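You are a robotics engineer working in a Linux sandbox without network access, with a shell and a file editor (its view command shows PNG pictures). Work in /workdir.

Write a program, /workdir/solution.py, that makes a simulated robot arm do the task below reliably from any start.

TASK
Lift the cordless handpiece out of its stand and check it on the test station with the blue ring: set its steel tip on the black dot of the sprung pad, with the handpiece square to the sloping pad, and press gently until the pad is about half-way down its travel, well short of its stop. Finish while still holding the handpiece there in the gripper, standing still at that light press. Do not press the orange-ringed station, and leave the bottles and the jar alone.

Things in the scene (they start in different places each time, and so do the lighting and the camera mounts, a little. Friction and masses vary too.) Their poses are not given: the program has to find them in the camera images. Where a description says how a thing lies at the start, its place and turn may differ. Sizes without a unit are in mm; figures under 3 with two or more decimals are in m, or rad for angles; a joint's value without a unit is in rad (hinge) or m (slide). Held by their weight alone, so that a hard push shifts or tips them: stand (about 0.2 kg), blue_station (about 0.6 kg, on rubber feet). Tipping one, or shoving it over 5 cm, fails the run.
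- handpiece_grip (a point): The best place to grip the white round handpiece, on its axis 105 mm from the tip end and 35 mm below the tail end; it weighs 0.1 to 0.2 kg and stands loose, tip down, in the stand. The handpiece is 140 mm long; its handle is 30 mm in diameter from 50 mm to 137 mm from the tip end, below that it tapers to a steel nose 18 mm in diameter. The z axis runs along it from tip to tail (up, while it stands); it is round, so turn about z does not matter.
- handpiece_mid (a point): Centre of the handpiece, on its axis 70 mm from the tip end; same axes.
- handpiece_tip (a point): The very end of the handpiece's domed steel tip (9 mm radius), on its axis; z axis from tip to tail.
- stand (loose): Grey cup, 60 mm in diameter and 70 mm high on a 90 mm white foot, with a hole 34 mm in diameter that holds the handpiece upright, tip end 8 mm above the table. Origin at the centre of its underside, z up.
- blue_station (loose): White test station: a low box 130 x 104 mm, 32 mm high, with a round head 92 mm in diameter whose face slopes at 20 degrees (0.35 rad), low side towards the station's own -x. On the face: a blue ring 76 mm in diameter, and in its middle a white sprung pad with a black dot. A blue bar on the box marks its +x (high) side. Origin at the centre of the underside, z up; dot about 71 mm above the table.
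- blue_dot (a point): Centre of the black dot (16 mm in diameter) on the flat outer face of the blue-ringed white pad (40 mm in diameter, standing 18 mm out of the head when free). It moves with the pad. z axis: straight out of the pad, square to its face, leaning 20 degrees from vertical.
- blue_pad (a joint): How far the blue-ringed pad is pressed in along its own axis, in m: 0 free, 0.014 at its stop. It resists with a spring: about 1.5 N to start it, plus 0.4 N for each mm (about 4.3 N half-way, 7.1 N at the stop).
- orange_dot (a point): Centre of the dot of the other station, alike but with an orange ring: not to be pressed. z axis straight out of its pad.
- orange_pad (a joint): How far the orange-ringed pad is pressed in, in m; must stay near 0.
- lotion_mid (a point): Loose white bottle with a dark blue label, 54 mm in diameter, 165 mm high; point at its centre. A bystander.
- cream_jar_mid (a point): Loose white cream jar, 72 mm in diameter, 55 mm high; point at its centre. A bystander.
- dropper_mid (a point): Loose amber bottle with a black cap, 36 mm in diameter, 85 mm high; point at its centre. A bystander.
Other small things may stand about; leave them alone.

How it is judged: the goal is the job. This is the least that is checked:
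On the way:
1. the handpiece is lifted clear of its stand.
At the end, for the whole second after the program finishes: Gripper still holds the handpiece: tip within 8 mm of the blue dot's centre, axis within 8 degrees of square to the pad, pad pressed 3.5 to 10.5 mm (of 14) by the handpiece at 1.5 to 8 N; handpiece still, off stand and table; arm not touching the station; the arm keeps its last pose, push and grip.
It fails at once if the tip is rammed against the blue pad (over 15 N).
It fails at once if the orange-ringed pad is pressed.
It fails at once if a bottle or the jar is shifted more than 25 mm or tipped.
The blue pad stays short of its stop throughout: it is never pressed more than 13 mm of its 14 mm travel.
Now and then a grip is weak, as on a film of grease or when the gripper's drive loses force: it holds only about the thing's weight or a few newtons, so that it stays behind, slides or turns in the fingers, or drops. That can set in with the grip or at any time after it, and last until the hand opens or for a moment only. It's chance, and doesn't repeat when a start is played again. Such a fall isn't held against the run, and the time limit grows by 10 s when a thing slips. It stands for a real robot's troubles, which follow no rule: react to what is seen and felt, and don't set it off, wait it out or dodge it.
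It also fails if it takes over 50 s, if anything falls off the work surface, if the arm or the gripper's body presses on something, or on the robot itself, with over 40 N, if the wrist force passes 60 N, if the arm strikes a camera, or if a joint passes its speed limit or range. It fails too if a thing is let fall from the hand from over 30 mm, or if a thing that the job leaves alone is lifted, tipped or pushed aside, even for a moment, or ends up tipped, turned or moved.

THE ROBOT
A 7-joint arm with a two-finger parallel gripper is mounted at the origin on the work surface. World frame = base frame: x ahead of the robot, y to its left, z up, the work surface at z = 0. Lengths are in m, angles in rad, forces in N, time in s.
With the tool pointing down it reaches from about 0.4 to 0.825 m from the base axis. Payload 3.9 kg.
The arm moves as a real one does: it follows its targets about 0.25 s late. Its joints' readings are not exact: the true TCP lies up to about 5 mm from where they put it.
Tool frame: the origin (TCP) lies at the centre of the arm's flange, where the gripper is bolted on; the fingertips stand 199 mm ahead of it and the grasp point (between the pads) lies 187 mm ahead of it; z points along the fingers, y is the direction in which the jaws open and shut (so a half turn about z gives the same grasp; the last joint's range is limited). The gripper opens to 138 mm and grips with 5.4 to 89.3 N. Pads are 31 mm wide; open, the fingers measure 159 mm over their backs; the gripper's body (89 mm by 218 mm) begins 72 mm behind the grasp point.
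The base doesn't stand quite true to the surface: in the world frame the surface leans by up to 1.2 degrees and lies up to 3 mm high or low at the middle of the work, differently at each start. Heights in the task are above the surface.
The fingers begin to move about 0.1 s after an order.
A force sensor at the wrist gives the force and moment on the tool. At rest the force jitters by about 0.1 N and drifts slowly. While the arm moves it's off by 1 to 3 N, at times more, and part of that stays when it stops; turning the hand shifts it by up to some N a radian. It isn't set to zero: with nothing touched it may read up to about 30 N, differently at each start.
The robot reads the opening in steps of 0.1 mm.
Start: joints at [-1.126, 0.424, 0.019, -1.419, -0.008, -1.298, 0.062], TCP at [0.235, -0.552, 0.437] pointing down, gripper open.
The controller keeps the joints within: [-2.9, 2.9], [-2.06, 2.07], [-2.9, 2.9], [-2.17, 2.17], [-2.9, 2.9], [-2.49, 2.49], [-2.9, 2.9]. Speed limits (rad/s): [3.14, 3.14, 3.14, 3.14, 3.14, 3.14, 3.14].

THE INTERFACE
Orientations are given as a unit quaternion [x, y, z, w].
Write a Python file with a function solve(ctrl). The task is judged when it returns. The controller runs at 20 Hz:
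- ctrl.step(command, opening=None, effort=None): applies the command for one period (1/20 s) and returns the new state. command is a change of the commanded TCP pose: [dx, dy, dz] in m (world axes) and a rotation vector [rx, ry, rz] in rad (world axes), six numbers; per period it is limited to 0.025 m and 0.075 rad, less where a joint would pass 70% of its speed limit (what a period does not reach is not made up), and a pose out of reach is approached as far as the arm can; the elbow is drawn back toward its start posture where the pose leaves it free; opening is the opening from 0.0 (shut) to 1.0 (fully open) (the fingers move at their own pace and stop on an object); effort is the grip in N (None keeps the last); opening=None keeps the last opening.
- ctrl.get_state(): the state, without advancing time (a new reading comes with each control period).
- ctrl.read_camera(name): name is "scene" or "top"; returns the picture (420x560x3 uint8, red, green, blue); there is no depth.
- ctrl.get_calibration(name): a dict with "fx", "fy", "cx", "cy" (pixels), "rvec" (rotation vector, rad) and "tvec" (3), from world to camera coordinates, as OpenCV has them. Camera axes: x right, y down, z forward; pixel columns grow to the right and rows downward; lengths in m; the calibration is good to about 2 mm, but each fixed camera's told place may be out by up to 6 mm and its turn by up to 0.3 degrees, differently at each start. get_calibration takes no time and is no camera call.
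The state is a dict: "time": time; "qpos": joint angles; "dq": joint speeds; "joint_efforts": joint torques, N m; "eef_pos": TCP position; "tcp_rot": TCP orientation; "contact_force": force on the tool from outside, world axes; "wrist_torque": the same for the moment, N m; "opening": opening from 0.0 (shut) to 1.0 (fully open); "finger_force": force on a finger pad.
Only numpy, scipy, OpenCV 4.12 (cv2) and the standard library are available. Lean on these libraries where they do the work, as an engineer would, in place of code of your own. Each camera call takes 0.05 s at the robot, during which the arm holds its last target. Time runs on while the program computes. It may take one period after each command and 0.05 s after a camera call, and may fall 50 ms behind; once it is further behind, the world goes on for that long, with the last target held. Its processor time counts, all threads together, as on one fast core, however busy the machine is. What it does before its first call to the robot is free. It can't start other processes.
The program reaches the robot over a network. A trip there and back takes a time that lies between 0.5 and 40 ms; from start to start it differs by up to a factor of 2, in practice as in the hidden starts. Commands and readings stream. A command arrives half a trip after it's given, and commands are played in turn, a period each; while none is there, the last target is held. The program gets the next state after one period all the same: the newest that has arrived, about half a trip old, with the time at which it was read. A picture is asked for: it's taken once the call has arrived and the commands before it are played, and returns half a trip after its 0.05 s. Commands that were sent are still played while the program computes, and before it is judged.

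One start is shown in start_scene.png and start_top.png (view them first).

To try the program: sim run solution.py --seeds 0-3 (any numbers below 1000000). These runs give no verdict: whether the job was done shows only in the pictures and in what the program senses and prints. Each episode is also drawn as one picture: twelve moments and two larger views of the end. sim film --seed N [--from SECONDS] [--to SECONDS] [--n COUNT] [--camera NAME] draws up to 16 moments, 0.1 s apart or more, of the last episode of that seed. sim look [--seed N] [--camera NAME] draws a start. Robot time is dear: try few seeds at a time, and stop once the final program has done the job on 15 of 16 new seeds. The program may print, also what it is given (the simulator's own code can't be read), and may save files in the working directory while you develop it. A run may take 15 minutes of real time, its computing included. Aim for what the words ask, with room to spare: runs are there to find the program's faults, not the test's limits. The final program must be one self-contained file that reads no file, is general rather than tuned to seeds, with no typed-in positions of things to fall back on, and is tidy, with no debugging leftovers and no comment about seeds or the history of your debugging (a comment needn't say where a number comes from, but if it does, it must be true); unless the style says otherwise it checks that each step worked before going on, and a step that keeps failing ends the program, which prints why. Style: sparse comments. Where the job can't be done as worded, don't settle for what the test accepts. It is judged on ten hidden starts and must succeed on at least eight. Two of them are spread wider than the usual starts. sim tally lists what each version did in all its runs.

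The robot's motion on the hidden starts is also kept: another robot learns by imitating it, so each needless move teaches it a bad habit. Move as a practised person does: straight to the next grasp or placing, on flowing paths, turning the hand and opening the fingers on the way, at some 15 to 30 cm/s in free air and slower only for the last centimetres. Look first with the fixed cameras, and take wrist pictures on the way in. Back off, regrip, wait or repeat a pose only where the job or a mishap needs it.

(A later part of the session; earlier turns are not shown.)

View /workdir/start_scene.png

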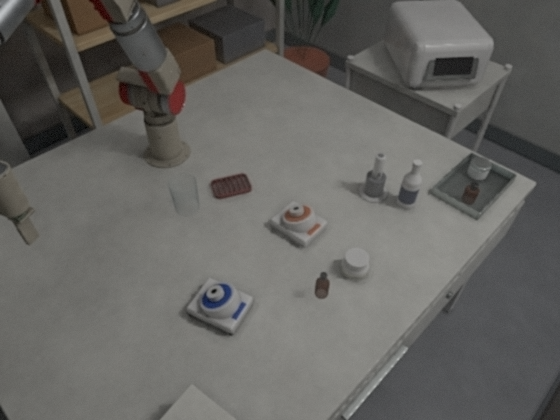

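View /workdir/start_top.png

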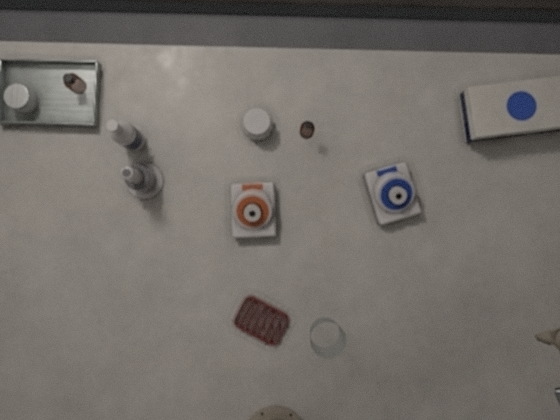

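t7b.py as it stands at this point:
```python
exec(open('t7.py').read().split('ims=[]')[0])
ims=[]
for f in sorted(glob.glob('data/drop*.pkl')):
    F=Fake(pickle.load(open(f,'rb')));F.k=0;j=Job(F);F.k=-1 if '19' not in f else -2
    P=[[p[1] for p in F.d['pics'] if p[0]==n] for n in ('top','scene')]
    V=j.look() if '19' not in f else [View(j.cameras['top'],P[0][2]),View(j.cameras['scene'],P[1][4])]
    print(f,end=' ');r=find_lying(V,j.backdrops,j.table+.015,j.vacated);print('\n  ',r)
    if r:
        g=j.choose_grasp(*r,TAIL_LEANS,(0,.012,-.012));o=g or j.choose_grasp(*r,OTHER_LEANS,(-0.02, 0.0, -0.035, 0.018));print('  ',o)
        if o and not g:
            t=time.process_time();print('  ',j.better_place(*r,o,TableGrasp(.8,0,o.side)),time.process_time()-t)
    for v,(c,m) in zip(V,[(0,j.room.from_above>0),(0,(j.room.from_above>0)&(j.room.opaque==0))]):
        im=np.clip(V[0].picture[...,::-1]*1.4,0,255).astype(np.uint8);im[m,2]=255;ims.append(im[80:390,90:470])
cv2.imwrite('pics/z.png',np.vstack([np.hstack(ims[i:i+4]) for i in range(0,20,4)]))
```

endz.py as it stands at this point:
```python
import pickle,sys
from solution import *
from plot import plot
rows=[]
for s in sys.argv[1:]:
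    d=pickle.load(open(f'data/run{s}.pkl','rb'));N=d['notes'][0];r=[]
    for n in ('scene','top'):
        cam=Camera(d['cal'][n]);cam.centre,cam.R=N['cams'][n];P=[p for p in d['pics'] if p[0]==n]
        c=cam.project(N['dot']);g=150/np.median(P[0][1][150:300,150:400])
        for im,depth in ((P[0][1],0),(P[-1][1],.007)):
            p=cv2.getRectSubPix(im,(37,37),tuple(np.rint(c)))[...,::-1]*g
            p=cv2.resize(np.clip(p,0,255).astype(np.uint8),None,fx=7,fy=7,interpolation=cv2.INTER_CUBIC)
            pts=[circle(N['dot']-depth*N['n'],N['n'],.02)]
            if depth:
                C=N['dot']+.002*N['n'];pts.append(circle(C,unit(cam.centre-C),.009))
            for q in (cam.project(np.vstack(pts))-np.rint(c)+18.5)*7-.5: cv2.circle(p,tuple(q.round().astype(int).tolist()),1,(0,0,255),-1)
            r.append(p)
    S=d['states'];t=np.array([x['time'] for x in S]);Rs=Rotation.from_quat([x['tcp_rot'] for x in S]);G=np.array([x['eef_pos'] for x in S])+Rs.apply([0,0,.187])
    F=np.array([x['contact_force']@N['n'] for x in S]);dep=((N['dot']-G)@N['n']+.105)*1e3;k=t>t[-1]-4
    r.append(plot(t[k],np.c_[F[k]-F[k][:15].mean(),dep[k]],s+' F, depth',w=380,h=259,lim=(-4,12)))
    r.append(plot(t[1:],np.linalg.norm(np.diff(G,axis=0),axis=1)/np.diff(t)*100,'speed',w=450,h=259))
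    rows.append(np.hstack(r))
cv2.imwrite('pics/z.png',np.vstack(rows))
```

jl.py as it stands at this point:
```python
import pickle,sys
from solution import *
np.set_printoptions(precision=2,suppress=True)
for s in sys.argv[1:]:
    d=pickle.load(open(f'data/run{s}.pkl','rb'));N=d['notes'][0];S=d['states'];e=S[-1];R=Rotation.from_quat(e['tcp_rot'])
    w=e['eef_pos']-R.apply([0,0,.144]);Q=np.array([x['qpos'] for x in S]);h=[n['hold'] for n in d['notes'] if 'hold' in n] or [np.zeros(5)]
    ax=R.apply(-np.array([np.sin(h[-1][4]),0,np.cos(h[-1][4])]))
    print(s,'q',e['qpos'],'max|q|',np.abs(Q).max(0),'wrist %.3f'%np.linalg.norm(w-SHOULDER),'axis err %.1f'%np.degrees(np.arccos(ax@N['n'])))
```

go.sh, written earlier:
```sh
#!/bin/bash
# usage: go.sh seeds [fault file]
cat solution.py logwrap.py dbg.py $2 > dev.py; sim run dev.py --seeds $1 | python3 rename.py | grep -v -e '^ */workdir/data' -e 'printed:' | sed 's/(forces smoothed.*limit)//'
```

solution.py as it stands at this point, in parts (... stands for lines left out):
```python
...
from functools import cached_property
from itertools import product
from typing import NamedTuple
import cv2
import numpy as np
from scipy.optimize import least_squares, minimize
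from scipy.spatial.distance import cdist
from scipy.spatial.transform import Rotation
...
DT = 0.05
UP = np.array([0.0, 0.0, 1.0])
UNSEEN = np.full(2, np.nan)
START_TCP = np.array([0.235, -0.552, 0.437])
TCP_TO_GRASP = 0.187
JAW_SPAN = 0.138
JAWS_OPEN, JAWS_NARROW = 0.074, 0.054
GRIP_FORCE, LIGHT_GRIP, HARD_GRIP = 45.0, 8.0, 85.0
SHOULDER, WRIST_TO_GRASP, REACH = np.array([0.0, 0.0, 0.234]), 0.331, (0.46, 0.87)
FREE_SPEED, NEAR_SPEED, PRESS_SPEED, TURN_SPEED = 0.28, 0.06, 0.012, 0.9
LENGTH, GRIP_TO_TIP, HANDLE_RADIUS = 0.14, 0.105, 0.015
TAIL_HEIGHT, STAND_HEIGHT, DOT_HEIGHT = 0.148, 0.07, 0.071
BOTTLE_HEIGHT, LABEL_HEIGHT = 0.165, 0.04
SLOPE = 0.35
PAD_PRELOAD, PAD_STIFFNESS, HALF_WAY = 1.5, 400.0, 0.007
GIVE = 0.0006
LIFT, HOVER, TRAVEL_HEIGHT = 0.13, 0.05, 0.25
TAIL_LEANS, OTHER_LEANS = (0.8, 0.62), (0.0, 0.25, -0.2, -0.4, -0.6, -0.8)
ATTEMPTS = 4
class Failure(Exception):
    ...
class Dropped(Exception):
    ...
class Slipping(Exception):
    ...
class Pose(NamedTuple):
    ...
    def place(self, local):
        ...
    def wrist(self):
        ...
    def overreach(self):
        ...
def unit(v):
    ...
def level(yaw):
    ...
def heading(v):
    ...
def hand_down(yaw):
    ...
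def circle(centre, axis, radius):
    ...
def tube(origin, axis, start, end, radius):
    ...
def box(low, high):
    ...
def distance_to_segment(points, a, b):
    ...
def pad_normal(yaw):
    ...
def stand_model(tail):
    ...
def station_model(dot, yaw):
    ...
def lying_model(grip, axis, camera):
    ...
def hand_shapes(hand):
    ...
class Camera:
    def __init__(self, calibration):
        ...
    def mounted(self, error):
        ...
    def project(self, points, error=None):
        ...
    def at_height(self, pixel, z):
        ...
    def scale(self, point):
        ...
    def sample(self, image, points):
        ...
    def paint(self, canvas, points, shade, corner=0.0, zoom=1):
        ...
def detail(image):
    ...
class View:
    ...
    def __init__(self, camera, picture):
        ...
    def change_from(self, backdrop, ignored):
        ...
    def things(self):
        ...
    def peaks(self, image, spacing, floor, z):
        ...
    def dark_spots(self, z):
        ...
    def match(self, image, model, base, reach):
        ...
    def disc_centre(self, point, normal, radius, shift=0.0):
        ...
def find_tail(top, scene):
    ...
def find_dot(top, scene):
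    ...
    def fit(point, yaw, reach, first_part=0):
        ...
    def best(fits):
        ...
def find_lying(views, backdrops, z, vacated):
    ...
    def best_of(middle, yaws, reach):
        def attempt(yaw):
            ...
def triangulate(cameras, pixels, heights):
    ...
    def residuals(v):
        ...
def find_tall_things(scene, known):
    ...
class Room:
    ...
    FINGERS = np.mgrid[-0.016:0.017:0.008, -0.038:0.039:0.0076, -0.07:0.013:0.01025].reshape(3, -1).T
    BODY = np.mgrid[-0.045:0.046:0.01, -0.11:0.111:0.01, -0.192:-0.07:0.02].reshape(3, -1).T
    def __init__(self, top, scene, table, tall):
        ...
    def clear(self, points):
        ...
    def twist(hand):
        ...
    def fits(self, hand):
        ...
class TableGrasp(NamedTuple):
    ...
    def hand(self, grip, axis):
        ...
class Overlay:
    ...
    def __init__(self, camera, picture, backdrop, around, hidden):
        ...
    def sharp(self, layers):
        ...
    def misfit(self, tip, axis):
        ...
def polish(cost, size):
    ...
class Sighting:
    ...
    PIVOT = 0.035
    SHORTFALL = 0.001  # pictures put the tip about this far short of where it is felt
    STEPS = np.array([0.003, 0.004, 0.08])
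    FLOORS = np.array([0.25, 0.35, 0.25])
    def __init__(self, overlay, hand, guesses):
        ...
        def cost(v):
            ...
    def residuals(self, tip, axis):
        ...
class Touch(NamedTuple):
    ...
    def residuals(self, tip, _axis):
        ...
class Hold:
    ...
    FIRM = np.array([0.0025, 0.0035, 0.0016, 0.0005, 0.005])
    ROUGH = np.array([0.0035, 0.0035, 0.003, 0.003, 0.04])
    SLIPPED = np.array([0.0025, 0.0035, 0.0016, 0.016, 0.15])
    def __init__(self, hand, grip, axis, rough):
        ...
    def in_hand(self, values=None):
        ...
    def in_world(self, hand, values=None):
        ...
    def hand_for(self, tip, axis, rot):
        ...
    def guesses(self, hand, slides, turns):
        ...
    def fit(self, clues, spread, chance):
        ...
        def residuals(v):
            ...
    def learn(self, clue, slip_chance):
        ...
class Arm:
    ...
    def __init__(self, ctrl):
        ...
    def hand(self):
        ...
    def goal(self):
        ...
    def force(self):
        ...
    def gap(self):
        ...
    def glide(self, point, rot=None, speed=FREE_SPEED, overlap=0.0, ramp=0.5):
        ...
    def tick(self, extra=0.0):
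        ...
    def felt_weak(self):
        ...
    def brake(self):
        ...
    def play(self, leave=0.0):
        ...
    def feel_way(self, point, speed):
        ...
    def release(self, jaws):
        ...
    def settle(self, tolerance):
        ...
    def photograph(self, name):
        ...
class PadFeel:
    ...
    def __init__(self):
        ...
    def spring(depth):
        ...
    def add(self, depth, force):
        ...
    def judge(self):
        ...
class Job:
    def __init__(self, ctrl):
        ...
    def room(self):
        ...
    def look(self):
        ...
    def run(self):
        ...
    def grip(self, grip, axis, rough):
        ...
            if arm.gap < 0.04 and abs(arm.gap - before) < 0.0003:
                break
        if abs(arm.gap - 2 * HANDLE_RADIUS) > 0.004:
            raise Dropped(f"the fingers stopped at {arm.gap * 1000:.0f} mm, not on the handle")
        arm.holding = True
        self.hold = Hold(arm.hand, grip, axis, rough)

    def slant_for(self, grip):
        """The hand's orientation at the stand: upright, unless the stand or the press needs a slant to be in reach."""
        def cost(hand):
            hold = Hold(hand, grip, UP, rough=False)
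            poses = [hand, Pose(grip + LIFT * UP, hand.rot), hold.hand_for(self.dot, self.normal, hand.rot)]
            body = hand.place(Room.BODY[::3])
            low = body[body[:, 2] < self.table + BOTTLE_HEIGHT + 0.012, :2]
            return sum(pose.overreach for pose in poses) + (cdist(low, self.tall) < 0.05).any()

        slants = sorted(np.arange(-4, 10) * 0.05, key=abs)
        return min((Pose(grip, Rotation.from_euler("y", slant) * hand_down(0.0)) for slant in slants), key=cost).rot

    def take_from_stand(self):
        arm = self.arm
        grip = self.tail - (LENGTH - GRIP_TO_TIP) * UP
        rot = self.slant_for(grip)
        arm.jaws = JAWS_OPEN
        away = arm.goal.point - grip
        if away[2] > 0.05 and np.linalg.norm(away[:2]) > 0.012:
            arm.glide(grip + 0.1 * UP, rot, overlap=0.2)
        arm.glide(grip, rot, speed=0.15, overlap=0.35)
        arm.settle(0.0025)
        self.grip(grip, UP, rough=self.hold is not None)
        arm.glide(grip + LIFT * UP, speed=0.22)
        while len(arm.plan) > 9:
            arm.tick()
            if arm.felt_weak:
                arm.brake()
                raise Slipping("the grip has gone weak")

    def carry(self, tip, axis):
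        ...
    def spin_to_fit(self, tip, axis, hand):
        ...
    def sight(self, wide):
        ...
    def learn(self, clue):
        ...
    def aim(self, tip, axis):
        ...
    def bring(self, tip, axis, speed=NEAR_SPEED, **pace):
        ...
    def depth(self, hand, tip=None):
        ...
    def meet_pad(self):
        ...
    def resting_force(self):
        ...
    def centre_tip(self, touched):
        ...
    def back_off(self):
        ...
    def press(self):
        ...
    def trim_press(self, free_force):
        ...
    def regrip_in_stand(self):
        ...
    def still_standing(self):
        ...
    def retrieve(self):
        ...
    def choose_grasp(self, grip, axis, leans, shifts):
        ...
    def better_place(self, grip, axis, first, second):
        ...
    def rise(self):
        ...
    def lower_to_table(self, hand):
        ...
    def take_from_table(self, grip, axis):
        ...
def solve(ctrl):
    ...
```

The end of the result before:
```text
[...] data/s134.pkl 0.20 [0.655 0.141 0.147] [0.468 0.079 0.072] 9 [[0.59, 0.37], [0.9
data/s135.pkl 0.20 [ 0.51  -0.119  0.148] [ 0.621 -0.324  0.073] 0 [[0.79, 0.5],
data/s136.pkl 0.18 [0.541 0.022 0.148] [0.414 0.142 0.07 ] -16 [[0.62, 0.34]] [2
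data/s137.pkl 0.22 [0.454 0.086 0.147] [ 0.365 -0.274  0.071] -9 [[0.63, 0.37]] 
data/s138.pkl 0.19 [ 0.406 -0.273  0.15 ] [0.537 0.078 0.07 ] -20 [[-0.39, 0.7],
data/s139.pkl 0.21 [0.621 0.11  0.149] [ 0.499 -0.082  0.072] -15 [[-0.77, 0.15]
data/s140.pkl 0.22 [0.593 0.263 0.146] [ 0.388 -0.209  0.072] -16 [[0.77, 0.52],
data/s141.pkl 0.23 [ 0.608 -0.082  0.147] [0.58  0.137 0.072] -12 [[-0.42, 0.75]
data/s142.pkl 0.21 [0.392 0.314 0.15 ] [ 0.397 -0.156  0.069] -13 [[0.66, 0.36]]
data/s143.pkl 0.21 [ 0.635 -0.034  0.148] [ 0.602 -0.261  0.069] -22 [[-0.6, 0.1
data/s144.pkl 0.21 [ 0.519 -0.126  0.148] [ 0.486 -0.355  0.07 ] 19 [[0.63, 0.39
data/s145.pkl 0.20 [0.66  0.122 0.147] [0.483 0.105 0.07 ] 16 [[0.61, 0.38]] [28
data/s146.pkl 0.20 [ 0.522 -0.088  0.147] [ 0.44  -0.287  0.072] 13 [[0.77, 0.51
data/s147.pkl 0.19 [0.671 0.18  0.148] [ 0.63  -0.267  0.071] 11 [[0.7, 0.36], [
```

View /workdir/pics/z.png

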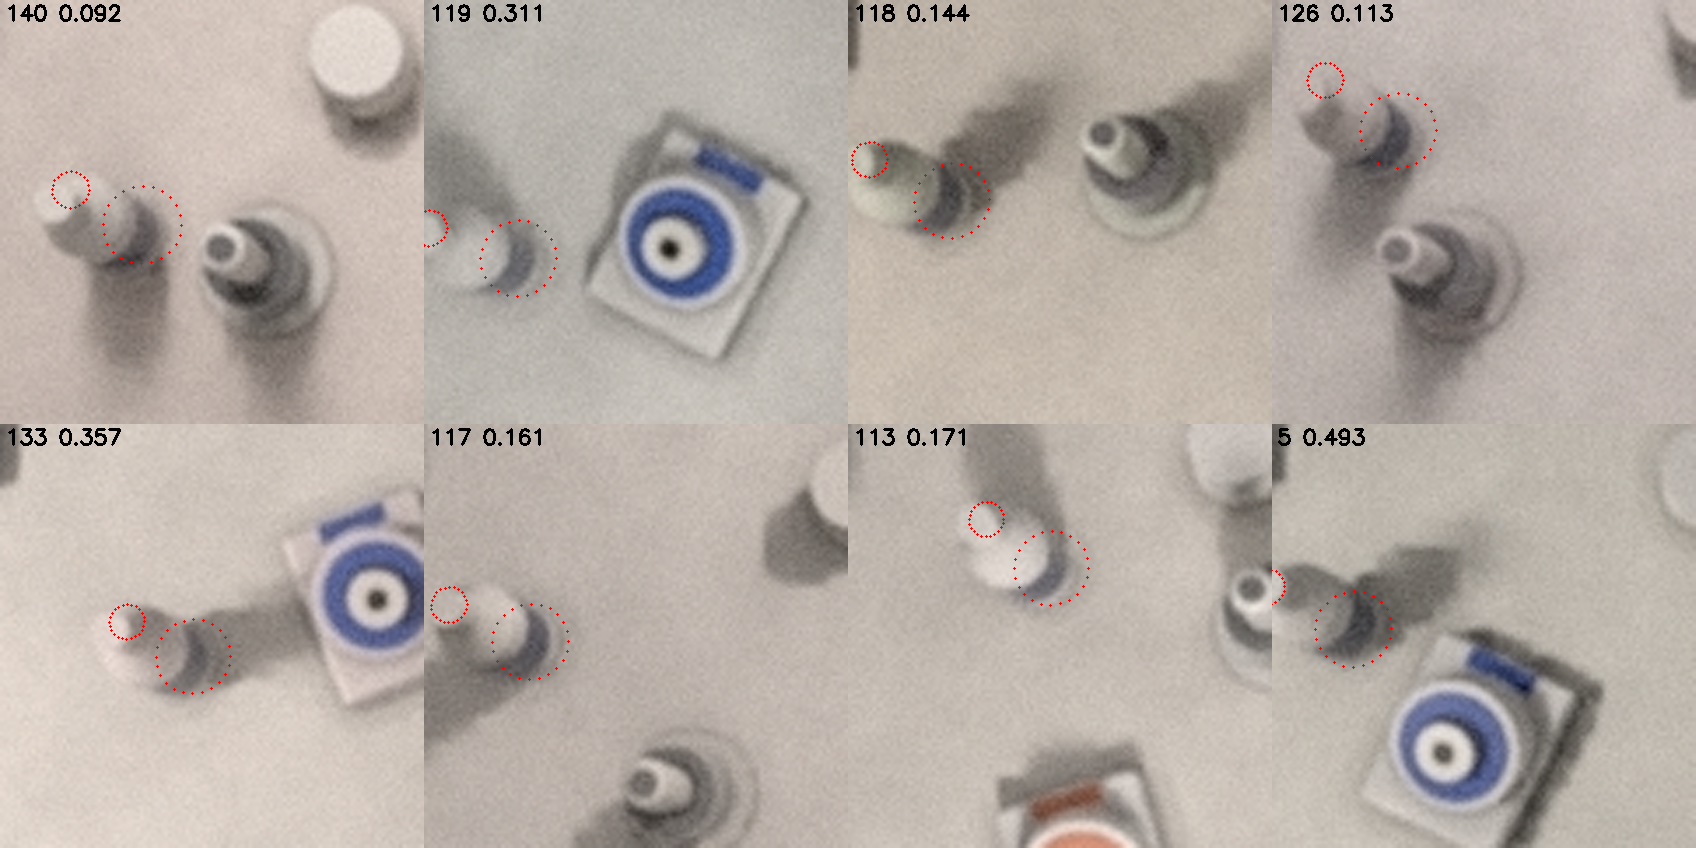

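```bash
cd /workdir; python3 - <<'E'
s=open('solution.py').read()
def between(a,b,new):
    global s
    i=s.index(a);j=s.index(b,i);s=s[:i]+new+s[j:]
between('    def slant_for(self','    def take_from_stand','''    def rot_at_stand(self, grip):
        """Upright, unless a slant is needed to keep stand and pad in reach, or a turn to keep off the bottle."""
        def cost(hand):
            hold = Hold(hand, grip, UP, rough=False)
            poses = [hand, Pose(grip + LIFT * UP, hand.rot), hold.hand_for(self.dot, self.normal, hand.rot)]
            points = hand.place(np.vstack([box([-0.016, -0.048, 0.012], [0.016, 0.048, 0.012]), Room.BODY]))
            low = points[points[:, 2] < self.table + BOTTLE_HEIGHT + 0.012, :2]
            return sum(pose.overreach for pose in poses) + 5 * max(0.055 - cdist(low, self.tall).min(initial=1), 0)

        tried = []
        for slant, yaw in sorted(product(np.arange(-4, 10) * 0.05, (0, -0.4, 0.4, -0.8, 0.8)),
                                 key=lambda angles: abs(angles[0]) + abs(angles[1])):
            rot = Rotation.from_euler("yz", [slant, yaw]) * hand_down(0.0)
            tried.append((cost(Pose(grip, rot)), rot))
            if tried[-1][0] == 0:
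                break
        return min(tried, key=lambda option: option[0])[1]

''')
s=s.replace('self.slant_for(grip)','self.rot_at_stand(grip)')
open('solution.py','w').write(s)
E
sed -i "s/_wrap(Job, 'slant_for'.*/_wrap(Job, 'rot_at_stand', lambda j, r, a, k: print('   slant %.0f yaw %.0f' % (np.degrees(np.arccos(-r.apply(UP)[2])), np.degrees(heading(r.apply([1,0,0]))))))/" dbg.py
export OMP_NUM_THREADS=1 OPENBLAS_NUM_THREADS=1; python3 t7b.py | grep -c array; ./go.sh 140,142,119,103,118; python3 endz.py 140 142 119 103 118;python3 jl.py 140 142 119 103 118
```

View /workdir/pics/z.png

```text
13
seed 140: ran (14.67 s, 0.28 s of it while the program computed)
  peaks : {'wrist_N': 4.28, 'joint_speed': 0.22}
    tail [592.9 263.5 145.8] dot [ 387.6 -209.1   72.1] yaw -16
       slant 14 yaw -23
       t 5.5 grip gap 29.3 ff 44.6
       sighting misfit 0.40 sigma*10 [3.7 5.  4. ]    hold [-1.7  0.3 -0.3 -0.  14.4] 1 True
       sighting misfit 0.47 sigma*10 [4.1 5.7 4.2]    hold [-2.1  0.2 -0.5 -0.1 14.4] 2 True
       t 11.9 touch -1.5    hold [-2.5  0.2  0.5  0.  14.4] 3 True
    Holding the pad down with 3.6 N
    end time 12.19
seed 142: ran (14.57 s, 0.27 s of it while the program computed)
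  peaks : {'wrist_N': 4.88, 'joint_speed': 0.2}
    tail [392.  313.8 149.6] dot [ 397.1 -155.7   68.5] yaw -14
       slant 20 yaw 0
       t 5.4 grip gap 29.3 ff 44.6
       sighting misfit 0.27 sigma*10 [3.3 4.7 3.8]    hold [-1.9 -1.8 -2.5 -0.2 20.2] 1 True
       sighting misfit 0.33 sigma*10 [3.5 5.1 4.1]    hold [-2.6 -2.1 -2.7 -0.2 20.2] 2 True
       t 11.8 touch 1.2    hold [-2.4 -1.8 -3.6 -0.3 20.2] 3 True
    Holding the pad down with 3.9 N
    end time 12.07
seed 119: ran (13.11 s, 0.26 s of it while the program computed)
  peaks : {'wrist_N': 4.99, 'joint_speed': 0.27}
    tail [652.8  79.8 147.7] dot [602. 262.  71.] yaw -28
       slant 0 yaw 0
       t 5.0 grip gap 29.3 ff 44.7
       sighting misfit 0.52 sigma*10 [6.3 6.2 5.7]    hold [ 1.4 -1.3 -1.  -0.1  0.1] 1 True
       sighting misfit 0.49 sigma*10 [5.3 6.4 5.1]    hold [ 1.  -1.3 -1.2 -0.1  0.1] 2 True
       t 10.3 touch -1.5    hold [ 0.5 -2.  -0.2  0.   0.1] 3 True
    Holding the pad down with 3.6 N
    end time 10.61
seed 103: ran (13.17 s, 0.24 s of it while the program computed)
  peaks : {'wrist_N': 4.68, 'joint_speed': 0.34}
    tail [ 491.1 -312.6  144.8] dot [449.3 285.1  70.9] yaw 10
       slant 0 yaw 0
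       t 3.5 grip gap 29.2 ff 44.9
       sighting misfit 0.11 sigma*10 [3.  4.2 3.2]    hold [ 1.8 -0.4  0.1  0.   0.1] 1 True
       sighting misfit 0.21 sigma*10 [3.4 4.6 3.7]    hold [ 1.8 -0.5  0.1  0.   0.1] 2 True
       t 10.4 touch 2.1    hold [ 3.   0.6 -1.2 -0.1  0.1] 3 True
    Holding the pad down with 4.2 N
    end time 10.70
seed 118: ran (14.19 s, 0.24 s of it while the program computed)
  peaks : {'wrist_N': 4.63, 'joint_speed': 0.33}
    tail [662.5 237.  149.9] dot [456.2  30.8  69.2] yaw 25
       slant 11 yaw 0
       t 5.5 grip gap 29.3 ff 44.7
       sighting misfit 0.15 sigma*10 [3.1 4.4 3.3]    hold [-0.1  5.8  0.2  0.  11.5] 1 True
       sighting misfit 0.20 sigma*10 [3.2 4.6 3.6]    hold [-0.8  5.4 -0.1 -0.  11.5] 2 True
       t 11.4 touch 0.7    hold [-0.5  5.7 -0.7 -0.1 11.5] 3 True
    Holding the pad down with 4.1 N
    end time 11.69
seed 103 drawn, picture: /workdir/pics/film_108_103.png
seed 118 drawn, picture: /workdir/pics/film_108_118.png
seed 119 drawn, picture: /workdir/pics/film_108_119.png
seed 140 drawn, picture: /workdir/pics/film_108_140.png
seed 142 drawn, picture: /workdir/pics/film_108_142.png
5 run
140 q [-0.24  0.14 -0.25 -2.06  0.11 -0.86 -0.16] max|q| [1.13 0.71 0.37 2.06 0.11 1.52 0.9 ] wrist 0.460 axis err 0.0
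142 q [-0.01  0.18 -0.26 -2.06 -0.05 -0.91 -0.21] max|q| [1.13 0.52 0.45 2.06 0.12 1.48 0.72] wrist 0.466 axis err 0.1
119 q [ 0.75  0.49 -0.12 -1.66 -0.34 -0.87  0.86] max|q| [1.12 0.62 0.33 1.74 0.39 1.3  0.9 ] wrist 0.622 axis err 0.1
103 q [ 0.86  0.18 -0.09 -2.11 -0.32 -0.58  1.03] max|q| [1.12 0.5  0.38 2.13 0.36 1.3  1.07] wrist 0.465 axis err 0.0
118 q [ 0.09  0.14 -0.08 -2.06  0.21 -0.84 -0.13] max|q| [1.12 0.82 0.39 2.06 0.21 1.64 0.54] wrist 0.464 axis err 0.1
```

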